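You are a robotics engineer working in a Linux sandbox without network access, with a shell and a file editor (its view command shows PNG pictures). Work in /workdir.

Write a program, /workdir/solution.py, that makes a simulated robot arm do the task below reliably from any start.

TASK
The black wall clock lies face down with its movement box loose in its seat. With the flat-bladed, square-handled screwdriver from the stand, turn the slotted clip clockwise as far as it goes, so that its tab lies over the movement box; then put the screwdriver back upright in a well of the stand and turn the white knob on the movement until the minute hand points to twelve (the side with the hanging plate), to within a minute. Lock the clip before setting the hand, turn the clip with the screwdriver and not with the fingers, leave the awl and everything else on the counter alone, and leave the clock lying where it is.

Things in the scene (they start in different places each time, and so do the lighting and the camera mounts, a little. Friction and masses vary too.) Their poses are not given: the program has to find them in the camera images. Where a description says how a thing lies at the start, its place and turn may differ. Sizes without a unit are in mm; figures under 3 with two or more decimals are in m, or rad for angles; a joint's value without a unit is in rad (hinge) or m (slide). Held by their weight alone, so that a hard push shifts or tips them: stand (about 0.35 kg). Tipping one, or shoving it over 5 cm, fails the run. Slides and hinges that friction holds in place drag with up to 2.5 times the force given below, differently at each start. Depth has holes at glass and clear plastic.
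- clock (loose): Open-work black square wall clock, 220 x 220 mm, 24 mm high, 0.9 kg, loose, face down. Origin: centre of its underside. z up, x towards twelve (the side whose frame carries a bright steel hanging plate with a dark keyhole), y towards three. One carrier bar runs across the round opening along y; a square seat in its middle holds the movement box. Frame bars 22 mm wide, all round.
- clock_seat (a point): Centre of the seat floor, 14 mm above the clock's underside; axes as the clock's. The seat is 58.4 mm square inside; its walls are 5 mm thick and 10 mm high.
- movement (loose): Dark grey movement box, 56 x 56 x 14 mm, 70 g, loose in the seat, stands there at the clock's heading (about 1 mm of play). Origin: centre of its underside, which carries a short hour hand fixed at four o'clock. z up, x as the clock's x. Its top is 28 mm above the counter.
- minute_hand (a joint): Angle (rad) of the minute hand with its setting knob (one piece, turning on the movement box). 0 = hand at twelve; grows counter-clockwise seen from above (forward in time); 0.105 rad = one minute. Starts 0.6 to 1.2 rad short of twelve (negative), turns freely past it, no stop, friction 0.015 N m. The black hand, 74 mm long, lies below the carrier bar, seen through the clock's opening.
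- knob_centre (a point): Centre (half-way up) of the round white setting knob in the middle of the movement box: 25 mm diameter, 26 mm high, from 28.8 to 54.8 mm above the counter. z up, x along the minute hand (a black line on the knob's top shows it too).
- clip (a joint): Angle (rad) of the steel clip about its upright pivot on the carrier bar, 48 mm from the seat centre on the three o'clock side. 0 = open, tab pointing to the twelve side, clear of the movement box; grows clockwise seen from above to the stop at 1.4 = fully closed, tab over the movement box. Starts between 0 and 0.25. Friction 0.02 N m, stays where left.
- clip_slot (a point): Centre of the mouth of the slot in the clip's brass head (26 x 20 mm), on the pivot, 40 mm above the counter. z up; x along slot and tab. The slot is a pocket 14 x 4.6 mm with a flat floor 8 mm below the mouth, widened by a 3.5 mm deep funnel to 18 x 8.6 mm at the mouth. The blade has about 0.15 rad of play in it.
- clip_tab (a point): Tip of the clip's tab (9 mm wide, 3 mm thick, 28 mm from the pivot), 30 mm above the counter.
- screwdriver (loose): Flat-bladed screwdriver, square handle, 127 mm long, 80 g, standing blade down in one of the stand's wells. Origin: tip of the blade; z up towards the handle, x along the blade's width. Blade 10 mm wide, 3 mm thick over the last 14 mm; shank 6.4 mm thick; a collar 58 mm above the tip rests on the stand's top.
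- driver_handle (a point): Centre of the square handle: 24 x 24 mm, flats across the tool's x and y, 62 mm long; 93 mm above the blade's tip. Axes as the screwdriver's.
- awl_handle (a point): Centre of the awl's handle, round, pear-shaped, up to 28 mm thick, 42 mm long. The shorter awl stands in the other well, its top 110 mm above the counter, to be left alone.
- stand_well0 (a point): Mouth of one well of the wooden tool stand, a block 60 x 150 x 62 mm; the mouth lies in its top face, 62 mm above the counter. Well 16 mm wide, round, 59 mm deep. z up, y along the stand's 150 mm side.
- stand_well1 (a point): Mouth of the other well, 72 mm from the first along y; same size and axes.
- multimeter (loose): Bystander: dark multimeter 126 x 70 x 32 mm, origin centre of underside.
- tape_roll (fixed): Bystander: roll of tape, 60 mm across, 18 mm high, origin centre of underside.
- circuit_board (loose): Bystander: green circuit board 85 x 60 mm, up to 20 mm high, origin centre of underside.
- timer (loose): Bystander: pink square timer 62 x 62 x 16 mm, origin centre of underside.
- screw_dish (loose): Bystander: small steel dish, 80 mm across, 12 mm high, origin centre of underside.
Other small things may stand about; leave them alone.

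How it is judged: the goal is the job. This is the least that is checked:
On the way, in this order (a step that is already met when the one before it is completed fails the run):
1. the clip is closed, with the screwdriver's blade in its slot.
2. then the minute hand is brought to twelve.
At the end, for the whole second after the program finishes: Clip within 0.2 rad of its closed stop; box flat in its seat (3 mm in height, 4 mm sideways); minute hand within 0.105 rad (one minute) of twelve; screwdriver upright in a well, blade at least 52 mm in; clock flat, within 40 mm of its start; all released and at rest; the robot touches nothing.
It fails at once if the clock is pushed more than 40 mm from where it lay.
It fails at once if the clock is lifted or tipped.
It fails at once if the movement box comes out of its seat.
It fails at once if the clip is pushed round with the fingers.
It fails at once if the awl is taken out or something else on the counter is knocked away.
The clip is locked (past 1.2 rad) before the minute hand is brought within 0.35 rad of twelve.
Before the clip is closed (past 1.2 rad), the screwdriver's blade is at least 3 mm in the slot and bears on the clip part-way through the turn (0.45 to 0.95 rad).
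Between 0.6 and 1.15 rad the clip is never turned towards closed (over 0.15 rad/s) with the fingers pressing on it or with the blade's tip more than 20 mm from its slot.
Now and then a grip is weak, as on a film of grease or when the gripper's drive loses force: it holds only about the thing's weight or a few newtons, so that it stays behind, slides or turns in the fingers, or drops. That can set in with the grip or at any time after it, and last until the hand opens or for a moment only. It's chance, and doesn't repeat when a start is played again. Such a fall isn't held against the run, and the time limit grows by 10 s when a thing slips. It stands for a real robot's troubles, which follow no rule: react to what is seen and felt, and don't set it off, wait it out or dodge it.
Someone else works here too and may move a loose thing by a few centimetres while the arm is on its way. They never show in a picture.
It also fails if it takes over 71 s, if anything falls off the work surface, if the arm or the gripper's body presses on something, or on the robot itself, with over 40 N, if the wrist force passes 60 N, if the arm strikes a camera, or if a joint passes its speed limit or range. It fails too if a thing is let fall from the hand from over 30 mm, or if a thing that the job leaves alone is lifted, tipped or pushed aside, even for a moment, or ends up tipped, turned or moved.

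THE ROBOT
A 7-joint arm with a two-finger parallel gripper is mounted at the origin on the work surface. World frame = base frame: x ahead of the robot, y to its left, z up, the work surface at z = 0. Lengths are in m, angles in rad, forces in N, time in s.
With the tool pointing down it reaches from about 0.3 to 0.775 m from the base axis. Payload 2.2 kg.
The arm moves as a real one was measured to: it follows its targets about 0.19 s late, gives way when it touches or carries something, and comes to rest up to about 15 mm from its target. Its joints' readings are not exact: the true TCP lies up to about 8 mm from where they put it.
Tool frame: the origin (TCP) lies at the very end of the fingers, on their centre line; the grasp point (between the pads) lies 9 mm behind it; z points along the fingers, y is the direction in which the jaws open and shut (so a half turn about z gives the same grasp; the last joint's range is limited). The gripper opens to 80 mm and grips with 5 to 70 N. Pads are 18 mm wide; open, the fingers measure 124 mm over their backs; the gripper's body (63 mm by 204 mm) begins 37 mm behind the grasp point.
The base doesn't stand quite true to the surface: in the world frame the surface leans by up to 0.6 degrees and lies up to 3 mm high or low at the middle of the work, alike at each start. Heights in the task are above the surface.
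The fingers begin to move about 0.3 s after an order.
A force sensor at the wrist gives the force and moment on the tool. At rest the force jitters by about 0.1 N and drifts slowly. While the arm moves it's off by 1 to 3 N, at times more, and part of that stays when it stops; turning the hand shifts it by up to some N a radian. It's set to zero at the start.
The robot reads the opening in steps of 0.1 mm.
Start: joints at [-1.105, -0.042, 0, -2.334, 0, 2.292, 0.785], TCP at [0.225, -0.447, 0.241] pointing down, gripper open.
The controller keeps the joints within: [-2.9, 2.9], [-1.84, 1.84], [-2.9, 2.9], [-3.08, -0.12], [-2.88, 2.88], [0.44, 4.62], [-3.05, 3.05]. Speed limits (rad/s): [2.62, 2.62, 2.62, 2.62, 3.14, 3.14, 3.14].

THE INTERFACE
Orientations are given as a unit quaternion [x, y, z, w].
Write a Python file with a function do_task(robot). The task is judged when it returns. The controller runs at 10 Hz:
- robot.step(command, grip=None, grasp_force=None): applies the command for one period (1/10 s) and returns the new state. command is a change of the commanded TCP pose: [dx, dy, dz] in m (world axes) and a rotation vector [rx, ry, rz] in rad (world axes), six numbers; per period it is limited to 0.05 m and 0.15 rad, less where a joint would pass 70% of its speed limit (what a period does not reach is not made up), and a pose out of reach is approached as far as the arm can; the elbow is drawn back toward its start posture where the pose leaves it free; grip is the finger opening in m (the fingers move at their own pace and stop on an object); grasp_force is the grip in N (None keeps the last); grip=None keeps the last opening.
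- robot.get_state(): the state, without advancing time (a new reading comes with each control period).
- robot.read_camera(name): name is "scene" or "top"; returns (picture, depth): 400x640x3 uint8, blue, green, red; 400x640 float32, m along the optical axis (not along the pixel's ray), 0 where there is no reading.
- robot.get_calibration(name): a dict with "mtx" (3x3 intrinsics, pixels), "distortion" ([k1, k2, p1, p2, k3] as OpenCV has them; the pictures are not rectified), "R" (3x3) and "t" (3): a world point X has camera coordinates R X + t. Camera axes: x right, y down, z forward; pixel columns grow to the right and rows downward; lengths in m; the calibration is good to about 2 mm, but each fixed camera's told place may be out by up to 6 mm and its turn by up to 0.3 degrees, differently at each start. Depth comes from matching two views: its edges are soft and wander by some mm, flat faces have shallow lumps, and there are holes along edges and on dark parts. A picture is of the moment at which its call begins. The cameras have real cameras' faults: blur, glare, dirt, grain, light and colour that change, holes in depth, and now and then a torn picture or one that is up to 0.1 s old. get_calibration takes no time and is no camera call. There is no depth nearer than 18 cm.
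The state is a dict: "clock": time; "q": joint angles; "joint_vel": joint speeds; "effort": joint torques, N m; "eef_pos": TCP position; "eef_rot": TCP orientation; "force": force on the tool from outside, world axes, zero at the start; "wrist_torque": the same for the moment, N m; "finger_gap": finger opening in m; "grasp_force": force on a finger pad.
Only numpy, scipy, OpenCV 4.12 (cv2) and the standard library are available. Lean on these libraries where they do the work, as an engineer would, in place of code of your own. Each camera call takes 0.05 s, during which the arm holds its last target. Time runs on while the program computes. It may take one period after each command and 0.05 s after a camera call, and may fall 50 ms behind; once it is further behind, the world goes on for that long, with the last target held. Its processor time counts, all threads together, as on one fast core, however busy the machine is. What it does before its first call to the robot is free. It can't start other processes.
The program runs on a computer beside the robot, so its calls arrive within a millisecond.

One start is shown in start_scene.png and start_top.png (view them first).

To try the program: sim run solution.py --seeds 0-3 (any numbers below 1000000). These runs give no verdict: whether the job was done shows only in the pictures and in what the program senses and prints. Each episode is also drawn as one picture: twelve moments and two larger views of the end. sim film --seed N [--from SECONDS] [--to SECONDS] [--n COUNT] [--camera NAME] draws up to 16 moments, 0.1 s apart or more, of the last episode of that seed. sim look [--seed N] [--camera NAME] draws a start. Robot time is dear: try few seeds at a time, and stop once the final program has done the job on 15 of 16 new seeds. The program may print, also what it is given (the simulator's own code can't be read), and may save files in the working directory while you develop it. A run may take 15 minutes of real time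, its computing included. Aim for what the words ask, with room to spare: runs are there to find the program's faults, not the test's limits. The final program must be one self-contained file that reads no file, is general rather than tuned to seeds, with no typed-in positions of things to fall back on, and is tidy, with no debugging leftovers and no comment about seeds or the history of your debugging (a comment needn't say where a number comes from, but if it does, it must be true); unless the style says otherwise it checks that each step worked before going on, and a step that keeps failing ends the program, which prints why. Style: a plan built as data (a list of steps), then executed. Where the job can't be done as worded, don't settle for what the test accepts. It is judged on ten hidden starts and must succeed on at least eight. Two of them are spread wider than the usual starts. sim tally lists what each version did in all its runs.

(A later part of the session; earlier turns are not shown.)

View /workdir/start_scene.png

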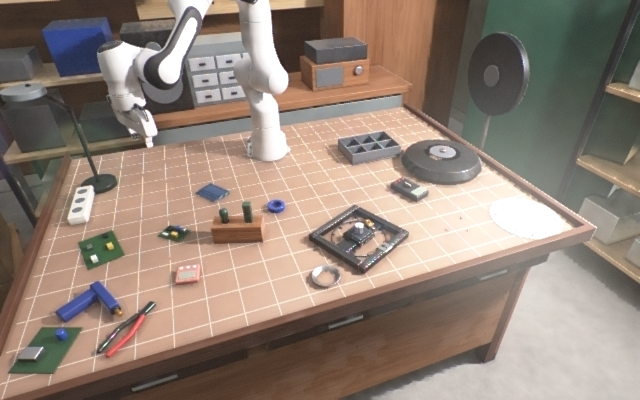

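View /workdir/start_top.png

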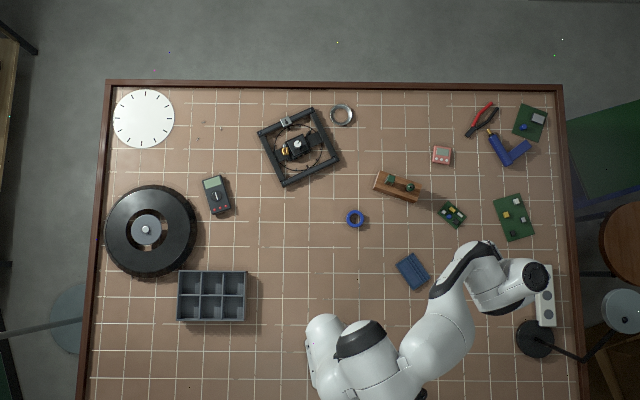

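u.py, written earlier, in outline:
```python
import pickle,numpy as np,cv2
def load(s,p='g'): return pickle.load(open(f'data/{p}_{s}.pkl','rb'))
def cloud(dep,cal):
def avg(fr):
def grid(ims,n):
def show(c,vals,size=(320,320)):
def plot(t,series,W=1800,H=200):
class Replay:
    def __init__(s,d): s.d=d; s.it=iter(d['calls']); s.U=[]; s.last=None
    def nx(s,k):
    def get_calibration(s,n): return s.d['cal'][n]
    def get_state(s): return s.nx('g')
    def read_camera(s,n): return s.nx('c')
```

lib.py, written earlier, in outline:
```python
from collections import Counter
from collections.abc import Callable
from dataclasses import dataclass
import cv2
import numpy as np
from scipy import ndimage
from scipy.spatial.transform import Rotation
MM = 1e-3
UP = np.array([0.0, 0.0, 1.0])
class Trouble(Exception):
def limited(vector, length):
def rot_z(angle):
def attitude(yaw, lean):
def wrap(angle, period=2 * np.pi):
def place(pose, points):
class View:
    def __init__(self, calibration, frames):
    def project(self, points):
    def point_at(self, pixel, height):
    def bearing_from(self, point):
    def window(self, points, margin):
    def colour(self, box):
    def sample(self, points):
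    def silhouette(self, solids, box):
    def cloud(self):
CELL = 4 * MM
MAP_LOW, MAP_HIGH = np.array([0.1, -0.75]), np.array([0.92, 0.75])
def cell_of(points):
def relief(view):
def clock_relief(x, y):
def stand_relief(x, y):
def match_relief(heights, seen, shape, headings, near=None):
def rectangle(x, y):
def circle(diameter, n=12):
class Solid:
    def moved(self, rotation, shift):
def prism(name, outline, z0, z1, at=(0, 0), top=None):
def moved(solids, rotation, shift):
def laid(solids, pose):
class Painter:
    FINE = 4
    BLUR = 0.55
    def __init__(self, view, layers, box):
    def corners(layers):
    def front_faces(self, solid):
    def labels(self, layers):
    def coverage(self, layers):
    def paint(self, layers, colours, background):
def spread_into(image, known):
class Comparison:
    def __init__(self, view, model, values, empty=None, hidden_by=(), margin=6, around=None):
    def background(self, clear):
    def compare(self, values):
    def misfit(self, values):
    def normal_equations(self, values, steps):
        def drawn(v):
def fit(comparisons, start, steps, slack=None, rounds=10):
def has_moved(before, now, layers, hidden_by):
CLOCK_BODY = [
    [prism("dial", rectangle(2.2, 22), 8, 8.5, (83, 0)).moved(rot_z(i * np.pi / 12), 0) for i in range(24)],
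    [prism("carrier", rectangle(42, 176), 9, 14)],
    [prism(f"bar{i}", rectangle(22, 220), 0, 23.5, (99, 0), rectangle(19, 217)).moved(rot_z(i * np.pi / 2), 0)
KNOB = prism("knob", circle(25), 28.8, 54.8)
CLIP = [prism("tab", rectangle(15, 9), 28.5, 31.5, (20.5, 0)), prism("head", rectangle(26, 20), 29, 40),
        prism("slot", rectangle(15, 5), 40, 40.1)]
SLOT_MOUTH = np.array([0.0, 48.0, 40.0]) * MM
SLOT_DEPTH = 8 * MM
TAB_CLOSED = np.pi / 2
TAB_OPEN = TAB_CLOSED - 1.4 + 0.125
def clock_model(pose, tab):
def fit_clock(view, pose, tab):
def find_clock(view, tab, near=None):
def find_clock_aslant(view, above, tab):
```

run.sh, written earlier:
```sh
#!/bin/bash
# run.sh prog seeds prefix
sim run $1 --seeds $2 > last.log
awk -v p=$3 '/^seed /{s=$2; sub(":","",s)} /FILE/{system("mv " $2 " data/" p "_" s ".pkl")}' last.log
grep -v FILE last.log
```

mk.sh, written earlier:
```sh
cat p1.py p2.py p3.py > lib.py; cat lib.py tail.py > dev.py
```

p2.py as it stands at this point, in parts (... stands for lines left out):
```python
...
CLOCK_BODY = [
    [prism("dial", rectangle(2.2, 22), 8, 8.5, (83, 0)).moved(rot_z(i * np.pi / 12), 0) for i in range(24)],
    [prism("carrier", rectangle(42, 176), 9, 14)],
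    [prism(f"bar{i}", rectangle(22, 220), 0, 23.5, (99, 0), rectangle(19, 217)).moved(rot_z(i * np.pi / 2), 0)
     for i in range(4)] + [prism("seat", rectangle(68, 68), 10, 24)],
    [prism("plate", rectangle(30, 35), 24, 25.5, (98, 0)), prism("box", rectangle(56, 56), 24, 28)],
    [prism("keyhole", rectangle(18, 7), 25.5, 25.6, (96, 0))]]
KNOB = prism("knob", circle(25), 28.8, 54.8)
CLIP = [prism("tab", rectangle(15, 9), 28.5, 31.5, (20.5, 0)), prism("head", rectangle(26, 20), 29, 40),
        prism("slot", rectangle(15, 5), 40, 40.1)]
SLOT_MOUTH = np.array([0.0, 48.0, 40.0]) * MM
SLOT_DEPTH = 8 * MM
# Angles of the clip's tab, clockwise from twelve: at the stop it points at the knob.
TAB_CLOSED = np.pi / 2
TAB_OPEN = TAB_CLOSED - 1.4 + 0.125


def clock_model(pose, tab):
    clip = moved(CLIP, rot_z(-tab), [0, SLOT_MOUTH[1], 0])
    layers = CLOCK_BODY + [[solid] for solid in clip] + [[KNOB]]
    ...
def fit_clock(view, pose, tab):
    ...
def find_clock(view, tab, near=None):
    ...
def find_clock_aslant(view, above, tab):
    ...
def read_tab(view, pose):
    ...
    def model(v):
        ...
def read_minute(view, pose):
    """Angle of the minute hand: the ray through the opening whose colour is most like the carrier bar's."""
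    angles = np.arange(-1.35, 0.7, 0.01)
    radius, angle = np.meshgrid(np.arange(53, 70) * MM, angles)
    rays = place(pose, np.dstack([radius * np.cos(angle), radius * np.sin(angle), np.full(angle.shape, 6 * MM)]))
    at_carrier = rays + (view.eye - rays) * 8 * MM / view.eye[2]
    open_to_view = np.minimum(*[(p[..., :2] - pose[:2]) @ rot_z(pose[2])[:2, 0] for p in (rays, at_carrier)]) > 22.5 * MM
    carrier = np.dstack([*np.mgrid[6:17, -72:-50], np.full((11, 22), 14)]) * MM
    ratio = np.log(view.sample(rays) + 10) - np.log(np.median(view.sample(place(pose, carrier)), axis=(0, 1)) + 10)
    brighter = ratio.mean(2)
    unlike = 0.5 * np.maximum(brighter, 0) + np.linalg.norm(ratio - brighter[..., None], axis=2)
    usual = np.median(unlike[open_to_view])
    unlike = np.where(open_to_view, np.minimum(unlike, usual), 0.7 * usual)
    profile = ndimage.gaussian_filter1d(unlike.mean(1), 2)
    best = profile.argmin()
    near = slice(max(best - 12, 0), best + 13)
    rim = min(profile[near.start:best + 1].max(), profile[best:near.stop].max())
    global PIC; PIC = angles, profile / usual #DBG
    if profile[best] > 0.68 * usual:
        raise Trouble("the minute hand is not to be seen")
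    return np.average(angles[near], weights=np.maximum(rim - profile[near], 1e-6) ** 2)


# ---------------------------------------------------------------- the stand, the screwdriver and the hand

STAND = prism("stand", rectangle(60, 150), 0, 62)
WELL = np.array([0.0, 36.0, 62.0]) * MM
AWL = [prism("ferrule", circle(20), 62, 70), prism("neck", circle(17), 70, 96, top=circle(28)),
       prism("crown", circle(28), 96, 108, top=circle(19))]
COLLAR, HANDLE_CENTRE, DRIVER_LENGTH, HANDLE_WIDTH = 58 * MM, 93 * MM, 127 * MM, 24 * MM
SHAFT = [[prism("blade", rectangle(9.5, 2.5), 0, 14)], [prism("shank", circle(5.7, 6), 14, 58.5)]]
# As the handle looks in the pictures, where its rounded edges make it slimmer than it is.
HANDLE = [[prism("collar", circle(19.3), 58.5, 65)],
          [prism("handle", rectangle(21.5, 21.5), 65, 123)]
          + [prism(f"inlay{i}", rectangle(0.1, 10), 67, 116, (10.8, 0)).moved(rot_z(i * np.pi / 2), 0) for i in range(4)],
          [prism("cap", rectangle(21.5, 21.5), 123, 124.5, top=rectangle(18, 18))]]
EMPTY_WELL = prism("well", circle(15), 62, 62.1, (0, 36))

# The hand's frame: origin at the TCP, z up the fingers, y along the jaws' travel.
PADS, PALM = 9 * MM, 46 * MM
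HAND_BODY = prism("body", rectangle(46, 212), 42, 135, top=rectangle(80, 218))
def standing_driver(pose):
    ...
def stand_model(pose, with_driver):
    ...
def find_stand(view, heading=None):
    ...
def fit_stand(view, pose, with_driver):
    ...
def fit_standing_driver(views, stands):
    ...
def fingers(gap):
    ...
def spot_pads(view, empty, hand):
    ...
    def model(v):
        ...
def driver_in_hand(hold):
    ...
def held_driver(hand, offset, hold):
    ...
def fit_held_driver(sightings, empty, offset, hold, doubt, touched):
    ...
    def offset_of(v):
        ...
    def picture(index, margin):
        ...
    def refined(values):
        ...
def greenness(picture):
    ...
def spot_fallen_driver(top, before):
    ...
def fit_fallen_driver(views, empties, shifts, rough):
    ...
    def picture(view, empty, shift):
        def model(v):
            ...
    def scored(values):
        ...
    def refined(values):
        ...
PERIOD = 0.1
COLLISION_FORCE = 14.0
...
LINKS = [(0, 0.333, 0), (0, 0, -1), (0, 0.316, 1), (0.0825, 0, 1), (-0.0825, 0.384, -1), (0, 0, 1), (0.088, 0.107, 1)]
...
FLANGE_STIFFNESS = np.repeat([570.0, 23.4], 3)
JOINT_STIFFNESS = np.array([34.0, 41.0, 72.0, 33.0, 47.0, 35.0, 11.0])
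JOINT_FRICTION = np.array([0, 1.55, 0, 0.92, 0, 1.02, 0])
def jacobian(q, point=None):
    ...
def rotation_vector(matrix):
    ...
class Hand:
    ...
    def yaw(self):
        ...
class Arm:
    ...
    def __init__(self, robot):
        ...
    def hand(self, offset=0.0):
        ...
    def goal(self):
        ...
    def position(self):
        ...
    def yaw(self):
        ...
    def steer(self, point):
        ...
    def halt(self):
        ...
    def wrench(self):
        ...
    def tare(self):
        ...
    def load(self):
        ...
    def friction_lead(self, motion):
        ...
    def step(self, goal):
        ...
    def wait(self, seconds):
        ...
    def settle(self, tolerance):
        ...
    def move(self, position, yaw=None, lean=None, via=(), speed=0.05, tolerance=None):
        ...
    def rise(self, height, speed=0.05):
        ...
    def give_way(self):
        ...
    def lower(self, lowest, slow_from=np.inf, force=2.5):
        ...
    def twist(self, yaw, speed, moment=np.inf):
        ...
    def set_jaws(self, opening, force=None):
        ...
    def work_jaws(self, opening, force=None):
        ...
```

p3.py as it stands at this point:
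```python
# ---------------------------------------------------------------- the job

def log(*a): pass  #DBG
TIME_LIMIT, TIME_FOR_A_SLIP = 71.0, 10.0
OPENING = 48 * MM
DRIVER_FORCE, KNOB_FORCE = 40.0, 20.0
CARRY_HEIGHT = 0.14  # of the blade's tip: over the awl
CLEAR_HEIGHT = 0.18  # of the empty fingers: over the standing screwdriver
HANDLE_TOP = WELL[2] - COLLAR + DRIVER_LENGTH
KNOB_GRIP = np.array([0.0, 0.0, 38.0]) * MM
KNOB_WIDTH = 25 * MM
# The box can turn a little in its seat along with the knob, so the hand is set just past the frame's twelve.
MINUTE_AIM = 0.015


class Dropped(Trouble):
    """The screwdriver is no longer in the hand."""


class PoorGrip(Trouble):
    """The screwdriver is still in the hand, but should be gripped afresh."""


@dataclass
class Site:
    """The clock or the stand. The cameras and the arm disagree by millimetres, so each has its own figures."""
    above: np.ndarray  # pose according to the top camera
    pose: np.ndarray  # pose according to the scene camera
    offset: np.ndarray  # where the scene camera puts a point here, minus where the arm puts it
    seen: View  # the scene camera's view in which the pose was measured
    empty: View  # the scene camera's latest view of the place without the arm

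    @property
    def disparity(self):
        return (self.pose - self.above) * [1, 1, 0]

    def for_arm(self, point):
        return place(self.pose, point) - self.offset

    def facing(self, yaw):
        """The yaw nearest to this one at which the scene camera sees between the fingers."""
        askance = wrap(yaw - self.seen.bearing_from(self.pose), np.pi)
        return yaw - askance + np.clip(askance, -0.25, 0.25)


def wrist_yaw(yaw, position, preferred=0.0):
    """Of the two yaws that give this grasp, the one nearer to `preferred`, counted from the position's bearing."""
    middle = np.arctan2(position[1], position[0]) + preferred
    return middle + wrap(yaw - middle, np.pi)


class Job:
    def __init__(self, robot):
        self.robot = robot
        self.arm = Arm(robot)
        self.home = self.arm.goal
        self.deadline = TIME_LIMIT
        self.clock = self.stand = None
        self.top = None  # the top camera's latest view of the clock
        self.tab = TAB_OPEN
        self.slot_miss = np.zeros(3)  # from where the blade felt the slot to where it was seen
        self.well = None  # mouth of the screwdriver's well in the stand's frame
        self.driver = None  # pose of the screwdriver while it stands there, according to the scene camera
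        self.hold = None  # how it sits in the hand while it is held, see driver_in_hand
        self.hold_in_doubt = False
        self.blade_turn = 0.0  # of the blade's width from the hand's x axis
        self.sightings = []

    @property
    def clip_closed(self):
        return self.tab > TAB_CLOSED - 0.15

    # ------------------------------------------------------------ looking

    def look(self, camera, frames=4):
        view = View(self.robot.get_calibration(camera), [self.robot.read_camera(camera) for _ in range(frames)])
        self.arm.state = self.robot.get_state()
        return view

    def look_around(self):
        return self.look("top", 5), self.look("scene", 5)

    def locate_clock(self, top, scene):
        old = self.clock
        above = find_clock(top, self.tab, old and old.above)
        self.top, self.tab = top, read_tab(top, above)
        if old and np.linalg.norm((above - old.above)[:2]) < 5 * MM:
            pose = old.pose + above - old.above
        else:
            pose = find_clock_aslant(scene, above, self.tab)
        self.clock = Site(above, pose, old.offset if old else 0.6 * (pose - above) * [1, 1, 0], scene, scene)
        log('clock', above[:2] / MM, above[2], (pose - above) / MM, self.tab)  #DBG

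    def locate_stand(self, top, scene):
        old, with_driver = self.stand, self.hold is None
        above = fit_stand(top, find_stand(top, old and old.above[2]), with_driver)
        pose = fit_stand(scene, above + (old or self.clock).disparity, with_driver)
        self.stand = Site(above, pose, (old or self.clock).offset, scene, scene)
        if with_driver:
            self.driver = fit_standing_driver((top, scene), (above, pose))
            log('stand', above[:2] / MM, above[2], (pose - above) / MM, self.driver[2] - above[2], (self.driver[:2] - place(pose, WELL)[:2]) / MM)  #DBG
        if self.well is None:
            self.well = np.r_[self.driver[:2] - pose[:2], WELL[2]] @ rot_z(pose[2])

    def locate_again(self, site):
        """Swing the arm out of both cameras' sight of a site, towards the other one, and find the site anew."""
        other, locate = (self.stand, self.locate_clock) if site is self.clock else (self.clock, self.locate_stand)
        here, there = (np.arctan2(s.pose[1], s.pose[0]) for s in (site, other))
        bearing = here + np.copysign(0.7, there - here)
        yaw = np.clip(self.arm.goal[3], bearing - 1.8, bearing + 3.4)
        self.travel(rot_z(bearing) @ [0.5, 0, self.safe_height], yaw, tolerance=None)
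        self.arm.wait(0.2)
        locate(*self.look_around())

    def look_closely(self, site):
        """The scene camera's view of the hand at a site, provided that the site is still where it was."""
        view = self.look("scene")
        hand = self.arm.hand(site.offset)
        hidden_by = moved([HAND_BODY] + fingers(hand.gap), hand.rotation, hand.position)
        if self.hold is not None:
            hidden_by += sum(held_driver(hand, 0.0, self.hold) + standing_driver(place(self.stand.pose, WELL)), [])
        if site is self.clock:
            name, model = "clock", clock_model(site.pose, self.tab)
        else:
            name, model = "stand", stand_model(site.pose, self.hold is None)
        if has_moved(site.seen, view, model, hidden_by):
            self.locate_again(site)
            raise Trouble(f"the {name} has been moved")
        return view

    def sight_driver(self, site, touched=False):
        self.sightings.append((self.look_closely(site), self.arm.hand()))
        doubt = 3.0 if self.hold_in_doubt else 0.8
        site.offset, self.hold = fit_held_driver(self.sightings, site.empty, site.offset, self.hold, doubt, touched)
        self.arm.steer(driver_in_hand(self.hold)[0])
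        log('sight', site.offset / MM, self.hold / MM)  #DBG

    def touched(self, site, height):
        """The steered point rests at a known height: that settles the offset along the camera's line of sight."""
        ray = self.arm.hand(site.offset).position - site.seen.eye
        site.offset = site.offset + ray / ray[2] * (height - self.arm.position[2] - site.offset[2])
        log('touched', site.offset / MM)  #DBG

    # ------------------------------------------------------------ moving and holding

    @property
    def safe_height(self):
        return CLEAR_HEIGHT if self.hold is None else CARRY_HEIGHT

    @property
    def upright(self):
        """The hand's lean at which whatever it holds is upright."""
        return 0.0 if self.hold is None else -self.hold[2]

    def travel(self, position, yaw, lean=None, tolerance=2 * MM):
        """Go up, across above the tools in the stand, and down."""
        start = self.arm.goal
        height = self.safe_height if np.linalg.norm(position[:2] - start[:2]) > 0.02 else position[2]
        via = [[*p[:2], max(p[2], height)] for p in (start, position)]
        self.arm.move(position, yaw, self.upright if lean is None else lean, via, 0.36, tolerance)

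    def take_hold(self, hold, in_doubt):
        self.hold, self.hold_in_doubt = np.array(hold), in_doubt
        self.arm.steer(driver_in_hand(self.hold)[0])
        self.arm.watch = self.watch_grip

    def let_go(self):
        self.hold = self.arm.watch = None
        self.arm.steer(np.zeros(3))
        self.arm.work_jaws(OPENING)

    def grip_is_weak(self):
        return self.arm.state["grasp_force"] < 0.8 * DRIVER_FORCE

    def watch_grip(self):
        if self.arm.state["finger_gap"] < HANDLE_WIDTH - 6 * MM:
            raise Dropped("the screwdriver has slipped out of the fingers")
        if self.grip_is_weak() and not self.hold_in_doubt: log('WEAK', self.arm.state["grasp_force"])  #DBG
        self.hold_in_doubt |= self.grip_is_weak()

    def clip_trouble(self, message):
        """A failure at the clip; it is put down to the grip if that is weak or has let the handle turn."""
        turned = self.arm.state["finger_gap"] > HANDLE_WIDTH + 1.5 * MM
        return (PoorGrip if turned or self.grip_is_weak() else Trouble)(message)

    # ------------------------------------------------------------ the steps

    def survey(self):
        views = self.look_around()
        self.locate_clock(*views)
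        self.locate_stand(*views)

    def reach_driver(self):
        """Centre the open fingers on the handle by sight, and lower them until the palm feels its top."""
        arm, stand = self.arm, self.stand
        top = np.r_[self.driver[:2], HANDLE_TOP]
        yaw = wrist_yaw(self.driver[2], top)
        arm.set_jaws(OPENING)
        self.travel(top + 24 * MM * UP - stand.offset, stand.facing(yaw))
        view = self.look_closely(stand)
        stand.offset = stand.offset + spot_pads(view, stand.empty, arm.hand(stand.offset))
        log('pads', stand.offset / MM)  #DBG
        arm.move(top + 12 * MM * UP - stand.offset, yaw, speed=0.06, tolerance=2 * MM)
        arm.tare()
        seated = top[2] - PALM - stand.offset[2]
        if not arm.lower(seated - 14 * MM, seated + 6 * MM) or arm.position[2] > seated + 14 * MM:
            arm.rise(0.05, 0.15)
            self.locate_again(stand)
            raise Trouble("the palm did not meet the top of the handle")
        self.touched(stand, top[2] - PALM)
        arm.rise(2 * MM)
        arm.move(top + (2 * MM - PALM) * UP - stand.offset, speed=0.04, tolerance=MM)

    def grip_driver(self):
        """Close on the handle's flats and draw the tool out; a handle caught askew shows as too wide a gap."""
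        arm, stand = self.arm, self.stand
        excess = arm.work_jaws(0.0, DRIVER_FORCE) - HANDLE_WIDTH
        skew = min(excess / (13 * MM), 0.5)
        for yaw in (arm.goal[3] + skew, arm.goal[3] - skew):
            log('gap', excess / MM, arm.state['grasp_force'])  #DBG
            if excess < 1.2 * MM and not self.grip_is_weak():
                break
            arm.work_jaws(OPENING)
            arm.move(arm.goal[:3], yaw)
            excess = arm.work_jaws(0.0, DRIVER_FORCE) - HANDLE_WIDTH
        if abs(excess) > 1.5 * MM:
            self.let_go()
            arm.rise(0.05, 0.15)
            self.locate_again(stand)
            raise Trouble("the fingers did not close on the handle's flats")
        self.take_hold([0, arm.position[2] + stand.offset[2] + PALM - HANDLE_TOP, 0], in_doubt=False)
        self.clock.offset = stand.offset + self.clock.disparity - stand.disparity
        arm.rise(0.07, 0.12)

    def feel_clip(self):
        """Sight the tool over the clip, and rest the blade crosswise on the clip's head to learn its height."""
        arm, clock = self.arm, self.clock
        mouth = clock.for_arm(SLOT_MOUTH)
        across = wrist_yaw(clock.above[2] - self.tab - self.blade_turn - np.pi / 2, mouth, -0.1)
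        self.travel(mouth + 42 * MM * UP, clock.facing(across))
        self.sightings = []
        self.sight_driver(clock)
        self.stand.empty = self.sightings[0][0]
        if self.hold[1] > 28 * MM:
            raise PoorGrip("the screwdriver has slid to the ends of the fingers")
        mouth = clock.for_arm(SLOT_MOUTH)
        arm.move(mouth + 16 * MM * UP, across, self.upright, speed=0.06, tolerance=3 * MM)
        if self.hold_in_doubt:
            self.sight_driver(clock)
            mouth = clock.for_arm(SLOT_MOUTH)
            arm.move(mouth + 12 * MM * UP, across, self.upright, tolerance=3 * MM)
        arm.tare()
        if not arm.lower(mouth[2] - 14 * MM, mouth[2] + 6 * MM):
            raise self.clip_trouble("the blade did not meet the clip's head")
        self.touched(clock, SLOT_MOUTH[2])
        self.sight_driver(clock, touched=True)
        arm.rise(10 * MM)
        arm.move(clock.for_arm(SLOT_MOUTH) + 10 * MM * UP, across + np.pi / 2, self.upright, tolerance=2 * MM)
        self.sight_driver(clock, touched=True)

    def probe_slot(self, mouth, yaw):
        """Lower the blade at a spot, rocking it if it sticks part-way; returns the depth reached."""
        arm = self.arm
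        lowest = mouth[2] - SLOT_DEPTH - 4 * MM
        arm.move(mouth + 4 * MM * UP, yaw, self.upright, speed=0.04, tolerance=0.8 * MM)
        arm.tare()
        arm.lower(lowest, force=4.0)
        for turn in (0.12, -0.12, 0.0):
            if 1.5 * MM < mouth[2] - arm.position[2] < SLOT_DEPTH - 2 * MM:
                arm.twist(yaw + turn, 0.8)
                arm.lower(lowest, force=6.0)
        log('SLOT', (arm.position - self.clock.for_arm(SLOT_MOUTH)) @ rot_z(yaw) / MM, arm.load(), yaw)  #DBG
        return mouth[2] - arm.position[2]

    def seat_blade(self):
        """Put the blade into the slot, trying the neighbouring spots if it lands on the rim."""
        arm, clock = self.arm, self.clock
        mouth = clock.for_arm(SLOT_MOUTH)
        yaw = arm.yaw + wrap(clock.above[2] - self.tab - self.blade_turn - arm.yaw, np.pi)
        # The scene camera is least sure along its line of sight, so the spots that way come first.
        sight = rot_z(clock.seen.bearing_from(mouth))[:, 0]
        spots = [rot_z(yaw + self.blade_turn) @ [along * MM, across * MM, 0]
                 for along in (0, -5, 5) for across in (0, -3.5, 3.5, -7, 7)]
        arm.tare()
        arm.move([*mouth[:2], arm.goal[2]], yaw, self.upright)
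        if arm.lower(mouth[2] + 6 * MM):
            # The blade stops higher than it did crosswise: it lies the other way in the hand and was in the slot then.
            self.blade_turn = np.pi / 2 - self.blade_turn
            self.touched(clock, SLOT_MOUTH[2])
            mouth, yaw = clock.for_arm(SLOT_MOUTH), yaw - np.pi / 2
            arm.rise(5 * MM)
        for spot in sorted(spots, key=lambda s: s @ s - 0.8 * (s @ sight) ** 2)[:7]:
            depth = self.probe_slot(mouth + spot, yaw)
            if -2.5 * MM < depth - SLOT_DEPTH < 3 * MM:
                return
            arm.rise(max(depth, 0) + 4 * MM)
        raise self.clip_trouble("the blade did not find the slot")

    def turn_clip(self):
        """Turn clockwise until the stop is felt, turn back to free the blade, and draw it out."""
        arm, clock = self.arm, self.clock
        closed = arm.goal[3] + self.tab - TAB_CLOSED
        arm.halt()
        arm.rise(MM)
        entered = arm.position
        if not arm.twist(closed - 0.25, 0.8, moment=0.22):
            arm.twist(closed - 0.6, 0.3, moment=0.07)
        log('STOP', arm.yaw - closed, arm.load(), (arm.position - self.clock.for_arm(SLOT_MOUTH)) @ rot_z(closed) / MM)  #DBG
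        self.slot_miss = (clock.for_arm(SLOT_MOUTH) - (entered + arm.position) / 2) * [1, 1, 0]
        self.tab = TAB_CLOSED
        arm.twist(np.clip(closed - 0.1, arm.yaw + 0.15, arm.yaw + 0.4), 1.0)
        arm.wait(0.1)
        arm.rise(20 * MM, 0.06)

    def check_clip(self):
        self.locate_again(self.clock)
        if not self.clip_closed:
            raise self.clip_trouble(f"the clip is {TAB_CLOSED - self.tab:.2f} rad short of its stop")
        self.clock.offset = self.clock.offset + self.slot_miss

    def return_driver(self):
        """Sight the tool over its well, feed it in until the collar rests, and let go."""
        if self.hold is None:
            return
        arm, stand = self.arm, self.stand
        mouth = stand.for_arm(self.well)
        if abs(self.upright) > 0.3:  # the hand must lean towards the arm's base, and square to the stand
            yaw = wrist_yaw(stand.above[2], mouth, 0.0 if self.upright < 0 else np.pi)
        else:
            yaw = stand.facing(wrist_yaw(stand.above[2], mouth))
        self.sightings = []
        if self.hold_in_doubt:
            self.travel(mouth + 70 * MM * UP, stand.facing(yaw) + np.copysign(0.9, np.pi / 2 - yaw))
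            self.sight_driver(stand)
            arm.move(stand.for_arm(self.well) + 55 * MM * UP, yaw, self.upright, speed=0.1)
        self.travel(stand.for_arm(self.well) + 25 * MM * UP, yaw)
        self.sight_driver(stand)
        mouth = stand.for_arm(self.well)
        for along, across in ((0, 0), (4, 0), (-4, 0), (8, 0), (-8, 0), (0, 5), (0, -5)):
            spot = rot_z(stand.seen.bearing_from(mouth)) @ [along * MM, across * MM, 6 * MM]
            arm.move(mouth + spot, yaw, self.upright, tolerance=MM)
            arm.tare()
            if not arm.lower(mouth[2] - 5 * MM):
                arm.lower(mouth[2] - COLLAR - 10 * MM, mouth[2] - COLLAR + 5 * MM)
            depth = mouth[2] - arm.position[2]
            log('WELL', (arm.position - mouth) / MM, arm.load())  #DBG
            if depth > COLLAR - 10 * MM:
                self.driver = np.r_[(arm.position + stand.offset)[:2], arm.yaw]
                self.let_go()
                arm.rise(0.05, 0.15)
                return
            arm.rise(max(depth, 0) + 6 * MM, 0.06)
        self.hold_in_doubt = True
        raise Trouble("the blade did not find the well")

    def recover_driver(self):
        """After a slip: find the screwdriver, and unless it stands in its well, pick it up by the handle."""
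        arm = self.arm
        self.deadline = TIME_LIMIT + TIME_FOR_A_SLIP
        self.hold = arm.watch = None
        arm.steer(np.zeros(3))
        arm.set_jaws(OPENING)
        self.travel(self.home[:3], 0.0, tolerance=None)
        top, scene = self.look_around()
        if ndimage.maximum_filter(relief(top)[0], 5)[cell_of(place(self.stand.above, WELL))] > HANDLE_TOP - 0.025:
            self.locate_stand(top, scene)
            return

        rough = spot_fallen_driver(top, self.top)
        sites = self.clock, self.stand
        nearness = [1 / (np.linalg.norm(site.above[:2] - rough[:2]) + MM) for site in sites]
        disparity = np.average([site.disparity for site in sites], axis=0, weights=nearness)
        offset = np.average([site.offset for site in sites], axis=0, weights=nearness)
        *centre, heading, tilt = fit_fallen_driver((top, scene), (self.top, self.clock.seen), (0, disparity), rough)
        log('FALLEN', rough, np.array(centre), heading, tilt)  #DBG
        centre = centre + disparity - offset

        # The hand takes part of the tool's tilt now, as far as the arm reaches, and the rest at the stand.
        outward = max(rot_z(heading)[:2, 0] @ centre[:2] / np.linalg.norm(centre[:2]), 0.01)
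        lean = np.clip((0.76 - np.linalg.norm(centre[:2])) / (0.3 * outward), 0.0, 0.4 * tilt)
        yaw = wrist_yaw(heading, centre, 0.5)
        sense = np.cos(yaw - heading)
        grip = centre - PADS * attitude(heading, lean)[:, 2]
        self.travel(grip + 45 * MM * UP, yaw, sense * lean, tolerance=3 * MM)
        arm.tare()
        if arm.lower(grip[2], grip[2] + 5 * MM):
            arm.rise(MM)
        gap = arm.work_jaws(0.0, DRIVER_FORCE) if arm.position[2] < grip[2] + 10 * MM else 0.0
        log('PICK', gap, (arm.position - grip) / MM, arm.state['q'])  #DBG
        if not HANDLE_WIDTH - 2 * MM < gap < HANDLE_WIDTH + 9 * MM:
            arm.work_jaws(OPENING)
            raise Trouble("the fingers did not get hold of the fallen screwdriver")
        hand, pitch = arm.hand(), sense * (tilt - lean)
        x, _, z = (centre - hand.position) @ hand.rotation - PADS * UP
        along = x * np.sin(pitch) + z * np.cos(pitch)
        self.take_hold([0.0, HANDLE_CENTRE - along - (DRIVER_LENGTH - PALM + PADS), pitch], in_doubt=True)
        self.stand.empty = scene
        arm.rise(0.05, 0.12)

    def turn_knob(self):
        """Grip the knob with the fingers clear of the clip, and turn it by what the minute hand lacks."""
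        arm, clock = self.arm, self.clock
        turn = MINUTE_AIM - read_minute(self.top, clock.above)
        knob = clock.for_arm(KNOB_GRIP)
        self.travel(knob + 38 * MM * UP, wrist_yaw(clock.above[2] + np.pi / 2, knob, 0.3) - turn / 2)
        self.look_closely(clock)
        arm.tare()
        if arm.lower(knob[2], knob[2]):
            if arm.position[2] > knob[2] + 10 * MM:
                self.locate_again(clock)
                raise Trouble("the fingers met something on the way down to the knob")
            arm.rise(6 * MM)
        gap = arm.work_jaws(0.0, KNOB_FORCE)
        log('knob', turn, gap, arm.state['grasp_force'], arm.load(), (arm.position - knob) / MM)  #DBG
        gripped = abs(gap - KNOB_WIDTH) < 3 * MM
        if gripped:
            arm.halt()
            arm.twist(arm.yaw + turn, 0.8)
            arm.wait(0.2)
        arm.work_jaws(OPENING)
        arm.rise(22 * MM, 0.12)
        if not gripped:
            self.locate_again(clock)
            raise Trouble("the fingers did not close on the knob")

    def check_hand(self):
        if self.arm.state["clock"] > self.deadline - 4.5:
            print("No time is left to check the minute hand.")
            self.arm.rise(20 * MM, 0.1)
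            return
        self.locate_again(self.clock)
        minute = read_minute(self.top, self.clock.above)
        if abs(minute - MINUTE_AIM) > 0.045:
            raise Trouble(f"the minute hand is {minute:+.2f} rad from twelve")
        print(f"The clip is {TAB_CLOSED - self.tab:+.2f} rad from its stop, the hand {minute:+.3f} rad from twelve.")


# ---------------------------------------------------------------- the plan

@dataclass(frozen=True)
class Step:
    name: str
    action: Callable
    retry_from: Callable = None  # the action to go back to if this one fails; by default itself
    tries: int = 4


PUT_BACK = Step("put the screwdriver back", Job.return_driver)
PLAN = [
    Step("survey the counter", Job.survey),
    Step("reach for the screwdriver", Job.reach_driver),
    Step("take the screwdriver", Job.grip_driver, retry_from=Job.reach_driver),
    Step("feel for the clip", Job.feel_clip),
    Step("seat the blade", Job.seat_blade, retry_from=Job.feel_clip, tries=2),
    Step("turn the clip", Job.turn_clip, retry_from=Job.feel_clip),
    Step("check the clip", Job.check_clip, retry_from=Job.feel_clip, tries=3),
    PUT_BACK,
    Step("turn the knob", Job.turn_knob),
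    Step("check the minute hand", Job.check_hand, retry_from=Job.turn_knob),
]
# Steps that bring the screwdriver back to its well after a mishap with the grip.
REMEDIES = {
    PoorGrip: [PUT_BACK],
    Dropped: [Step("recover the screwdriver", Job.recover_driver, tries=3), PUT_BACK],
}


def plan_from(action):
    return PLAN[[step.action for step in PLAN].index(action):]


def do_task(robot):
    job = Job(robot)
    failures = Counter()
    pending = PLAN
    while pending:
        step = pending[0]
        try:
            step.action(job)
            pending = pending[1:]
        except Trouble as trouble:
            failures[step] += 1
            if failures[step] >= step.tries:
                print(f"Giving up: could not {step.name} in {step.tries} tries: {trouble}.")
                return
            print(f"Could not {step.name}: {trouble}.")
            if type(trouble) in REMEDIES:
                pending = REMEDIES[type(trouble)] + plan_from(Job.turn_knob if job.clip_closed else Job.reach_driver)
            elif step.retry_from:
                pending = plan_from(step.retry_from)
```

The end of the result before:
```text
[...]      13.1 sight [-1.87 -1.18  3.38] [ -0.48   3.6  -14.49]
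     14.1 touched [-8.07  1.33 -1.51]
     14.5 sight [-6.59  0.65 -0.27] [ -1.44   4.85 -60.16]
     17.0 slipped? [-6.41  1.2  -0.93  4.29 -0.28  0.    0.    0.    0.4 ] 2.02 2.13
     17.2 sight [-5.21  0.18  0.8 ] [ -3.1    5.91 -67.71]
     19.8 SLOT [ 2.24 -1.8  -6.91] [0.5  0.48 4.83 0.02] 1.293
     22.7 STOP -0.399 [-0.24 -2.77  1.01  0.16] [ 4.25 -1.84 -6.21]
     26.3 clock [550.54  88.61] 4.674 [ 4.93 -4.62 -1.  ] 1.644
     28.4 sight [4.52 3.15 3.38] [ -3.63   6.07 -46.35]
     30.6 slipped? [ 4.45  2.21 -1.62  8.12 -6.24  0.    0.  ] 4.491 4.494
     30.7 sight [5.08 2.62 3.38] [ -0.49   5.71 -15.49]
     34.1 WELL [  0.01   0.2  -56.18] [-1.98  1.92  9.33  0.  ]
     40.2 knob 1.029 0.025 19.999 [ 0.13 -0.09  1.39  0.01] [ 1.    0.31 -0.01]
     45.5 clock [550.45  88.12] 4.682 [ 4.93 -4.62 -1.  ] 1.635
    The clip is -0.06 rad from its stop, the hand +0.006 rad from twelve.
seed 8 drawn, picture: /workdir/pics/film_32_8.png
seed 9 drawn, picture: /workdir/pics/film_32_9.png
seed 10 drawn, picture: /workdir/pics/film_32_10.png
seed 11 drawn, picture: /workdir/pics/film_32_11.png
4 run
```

```bash
cd /workdir; mkdir -p keep; for s in 0 1 4 5 6 7 8 9 10 11; do cp data/r_$s.pkl data/k_$s.pkl; done; cat > cal.py <<'E'
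from u import *
from lib import *
import lib,sys
from multiprocessing import Pool
np.set_printoptions(suppress=True,linewidth=220,precision=1)
hd=lambda st:Hand(st['eef_pos'],Rotation.from_quat(st['eef_rot']).as_matrix()*[1,-1,-1],st['finger_gap'])
O={0:(-15.5,10.5,2),1:(4,6.3,2.3),4:(-10.2,10.5,2.8),5:(-5.8,6,2.2),6:(2.4,5.3,3),7:(-2.8,6.1,2.9),8:(11,2.2,3.1),9:(-6.2,8.5,3.2),10:(5.8,9.8,3.5),11:(-2,.9,3.4)}
def prep(s):
    d=load(s,'k');V=[View(d['cal'][n],f) for n,st,f in d['looks']];a=find_clock(V[0],.33);tab=read_tab(V[0],a);p=find_clock_aslant(V[1],a,tab)
    k=[i for i,l in enumerate(d['looks']) if l[0]=='top'][1];t0=d['looks'][k-1][1]['clock'];t1=d['looks'][k][1]['clock']
    S=[x for x in d['steps'] if t0<x[0]['clock']<t1];y0=S[0][5];i1=np.argmin([x[5] for x in S])
    return V[1],[(V[i],hd(d['looks'][i][1])) for i in range(3,k)],p,[hd(x[0]) for x in S[:i1] if x[5]<y0-.3]
def ev(a):
    s,(cd,z0,z1,sink,dbt)=a;E,Ss,p,turn=D[s]
    lib.HANDLE[0]=[prism("collar", circle(cd), z0, z1)];lib.HANDLE[1][0]=prism("handle", rectangle(21.5, 21.5), z1, 123);lib.SHAFT[1]=[prism("shank", circle(5.7, 6), 14, z0)]
    o=np.array(O[s])*MM;h=np.array([0,.002,0]);n=len(Ss)
    for i in range(n):
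        if i==n-2:
            H=Ss[i][1];ray=H.position+o-E.eye;o=o+ray/ray[2]*(.04-sink*MM-(H.position+H.rotation@driver_in_hand(h)[0]+o)[2])
        o,h=fit_held_driver(Ss[:i+1],E,o,h,dbt if n==4 else .8,i>=n-2)
    tip=driver_in_hand(h)[0];m=place(p,SLOT_MOUTH)
    N=np.array([rot_z(H.yaw+.27)[:2,1] for H in turn]);b=[n_@(H.position+H.rotation@tip+o-m)[:2] for n_,H in zip(N,turn)]
    c=np.linalg.lstsq(N,b,rcond=None)[0];return c@rot_z(E.bearing_from(m))[:2,:2]/MM
D=dict(zip(O,Pool(4).map(prep,O)));pool=Pool(4)
for g in [(19.3,58.5,65,0,3),(19.3,58.5,65,.8,3),(20,57.5,63.5,.8,3),(21,57,62,.8,3),(20,57.5,63.5,.8,2),(20,57.5,63.5,.8,5)]:
    e=np.array(pool.map(ev,[(s,g) for s in O]));print(g,e.mean(0),e.std(0),'\n',e.T)
E
OPENBLAS_NUM_THREADS=1 python3 cal.py
```

```text
(19.3, 58.5, 65, 0, 3) [3.2 0.1] [0.9 0.6] 
 [[ 4.3  4.6  2.3  2.5  2.8  2.2  3.9  4.3  2.5  2.8]
 [-0.6  0.1 -0.4  0.8 -0.2  1.  -0.6  0.8 -0.1  0.2]]
(19.3, 58.5, 65, 0.8, 3) [2.1 0.1] [0.7 0.6] 
 [[ 2.6  3.3  1.1  1.6  1.8  1.2  2.6  3.1  1.6  2.1]
 [-0.6  0.1 -0.3  0.9 -0.1  1.  -0.6  1.  -0.1  0.2]]
(20, 57.5, 63.5, 0.8, 3) [0.8 0.1] [0.8 0.6] 
 [[ 2.4  1.8 -0.5  0.1  0.8  1.   0.8  0.9  0.1  0.5]
 [-0.8  0.1 -0.3  0.9 -0.3  1.2 -0.6  0.8 -0.  -0.5]]
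(21, 57, 62, 0.8, 3) [0.  0.1] [0.8 0.7] 
 [[ 1.1  1.  -0.9  0.6  0.8 -0.7 -0.3  0.3 -1.4 -0.5]
 [-0.8  0.1 -0.1  0.8 -0.2  1.2 -0.7  0.9  0.5 -0.4]]
(20, 57.5, 63.5, 0.8, 2) [0.4 0.1] [1.1 0.6] 
 [[ 2.4  1.8 -0.5  0.1  0.8  1.   0.7 -1.3  0.1 -0.7]
 [-0.8  0.1 -0.3  0.9 -0.3  1.2 -0.7  0.3  0.   0.1]]
(20, 57.5, 63.5, 0.8, 5) [0.7 0. ] [0.9 0.7] 
 [[ 2.4  1.8 -0.5  0.1  0.8  1.   0.7  0.6 -0.  -0.4]
 [-0.8  0.1 -0.3  0.9 -0.3  1.2 -0.8  0.8  0.1 -0.6]]
```

```bash
cd /workdir; python3 - <<'E'
s=open('p2.py').read()
s=s.replace('14, 58.5)','14, 57)').replace('circle(19.3), 58.5, 65)','circle(21), 57, 62)').replace("21.5), 65, 123)","21.5), 62, 123)")
s=s.replace("SLOT_DEPTH = 8 * MM\n","SLOT_DEPTH = 8 * MM\nCROSSWISE_DEPTH = 0.8 * MM  # to which the blade sinks when pressed on the mouth crosswise\n")
open('p2.py','w').write(s)
s=open('p3.py').read()
s=s.replace("self.touched(clock, SLOT_MOUTH[2])","self.touched(clock, SLOT_MOUTH[2] - CROSSWISE_DEPTH)")
s=s.replace("if 1.5 * MM < mouth[2]","if 2 * MM < mouth[2]").replace("if arm.lower(mouth[2] + 6 * MM):","if arm.lower(mouth[2] + 5 * MM):")
open('p3.py','w').write(s)
E
cat > inj.py <<'E'
_ps=Proxy.step; _n=[0]
def _inj(s,u,**k):
    A=_A[0]
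    if _n[0] or (A.watch and TRIG(A,s.r.get_state()['clock'])):
        _n[0]+=1
        if _n[0]==1: k=dict(grip=.034); log('INJECT',A.position)
        if _n[0]==5: k=dict(grip=0.)
    return _ps(s,u,**k)
Proxy.step=_inj
E
sh mk.sh; (cat dev.py inj.py; echo "TRIG=lambda A,t: A.position[2]>.13") > dev2.py; ./run.sh dev2.py 12-13 r | grep -v slipped?
```

```text
seed 12: ran (63.62 s, 3.42 s of it while the program computed)
  peaks (forces smoothed over 0.04 s; joint_speed as a share of its limit): {'wrist_N': 8.24, 'joint_speed': 0.7}
  printed:
      1.1 clock [619.4  228.37] 2.613 [ 8.58 -9.    3.31] 0.295
      1.4 stand [681.77 -86.59] 0.022 [10.6  -5.3  19.91] -0.092 [ 1.45 -1.11]
      4.5 pads [9.3  4.99 0.  ]
      6.9 touched [10.82  4.57  1.42]
      8.5 gap -0.13 39.405
     10.0 INJECT [ 0.67 -0.02  0.13]
     10.4 WEAK 0.0
    Could not feel for the clip: the screwdriver has slipped out of the fingers.
     14.1 green 0.159 [0.5  0.31 0.02]
     14.6 FALLEN [0.51 0.31 0.01] [0.5  0.32 0.01] 8.53 1.509
     20.3 PICK 0.024 [-0.29 -0.16  6.96] [ 0.82  0.7  -0.16 -1.97 -0.86  2.45 -0.03]
     25.1 sight [14.68  3.23  1.42] [ -0.19  -2.41 940.81]
     27.6 sight [14.76  2.19  1.42] [  0.09  -2.59 960.58]
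     31.7 WELL [  1.75   2.13 -56.82] [-0.73  0.01  2.55  0.05]
     36.2 pads [11.01  4.01  1.42]
     41.2 stand [681.76 -86.62] 0.025 [10.61 -5.13 15.4 ] -0.119 [ 1.19 -0.85]
    Could not reach for the screwdriver: the palm did not meet the top of the handle.
     43.9 pads [11.63  3.38  1.42]
     48.2 stand [681.71 -86.72] 0.025 [10.66 -5.04 16.52] -0.104 [ 1.09 -0.75]
    Could not reach for the screwdriver: the palm did not meet the top of the handle.
     50.7 pads [11.63  4.25  1.42]
     54.9 stand [681.68 -86.75] 0.025 [10.68 -4.97 13.05] -0.111 [ 0.92 -0.87]
    Could not reach for the screwdriver: the palm did not meet the top of the handle.
     57.4 pads [11.18  4.16  1.42]
     61.7 stand [681.73 -86.71] 0.025 [10.74 -4.86  8.59] -0.114 [ 0.73 -1.07]
    Giving up: could not reach for the screwdriver in 4 tries: the palm did not meet the top of the handle.
seed 13: ran (40.18 s, 3.68 s of it while the program computed)
  peaks (forces smoothed over 0.04 s; joint_speed as a share of its limit): {'wrist_N': 13.45, 'joint_speed': 0.7}
  printed:
      1.0 clock [533.05 169.92] 0.818 [-4.5  -3.62  1.43] 0.25
      1.3 stand [687.39 -99.89] 0.221 [-3.59 -0.71  3.05] -0.174 [ 0.23 -0.54]
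      4.4 pads [0.24 6.3  0.  ]
      6.8 touched [1.83 5.88 1.42]
      8.4 gap 0.31 38.428
      9.9 INJECT [ 0.66 -0.03  0.13]
     10.3 WEAK 0.0
    Could not feel for the clip: the screwdriver has slipped out of the fingers.
     13.9 green 0.119 [0.54 0.24 0.02]
     14.7 FALLEN [0.54 0.24 0.02] [0.54 0.24 0.02] 2.919 1.475
     19.5 PICK 0.0 [-1.56 -5.33 19.1 ] [-0.03  0.62  0.43 -2.14 -1.77  2.63  2.92]
    Could not recover the screwdriver: the fingers did not get hold of the fallen screwdriver.
     23.5 green 0.122 [0.53 0.24 0.02]
     24.3 FALLEN [0.53 0.24 0.02] [0.53 0.24 0.01] 2.911 1.437
     29.0 PICK 0.0 [ 0.15 -4.27 33.47] [ 0.    0.58  0.41 -2.16 -1.72  2.64  2.91]
    Could not recover the screwdriver: the fingers did not get hold of the fallen screwdriver.
     33.0 green 0.129 [0.53 0.24 0.02]
     33.8 FALLEN [0.53 0.24 0.02] [0.53 0.24 0.02] 6.094 1.437
     38.1 PICK 0.0 [-0.43  0.46 25.35] [ 0.16  0.79  0.2  -1.65  0.15  1.92  1.22]
    Giving up: could not recover the screwdriver in 3 tries: the fingers did not get hold of the fallen screwdriver.
seed 12 drawn, picture: /workdir/pics/film_34_12.png
seed 13 drawn, picture: /workdir/pics/film_34_13.png
2 run
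```

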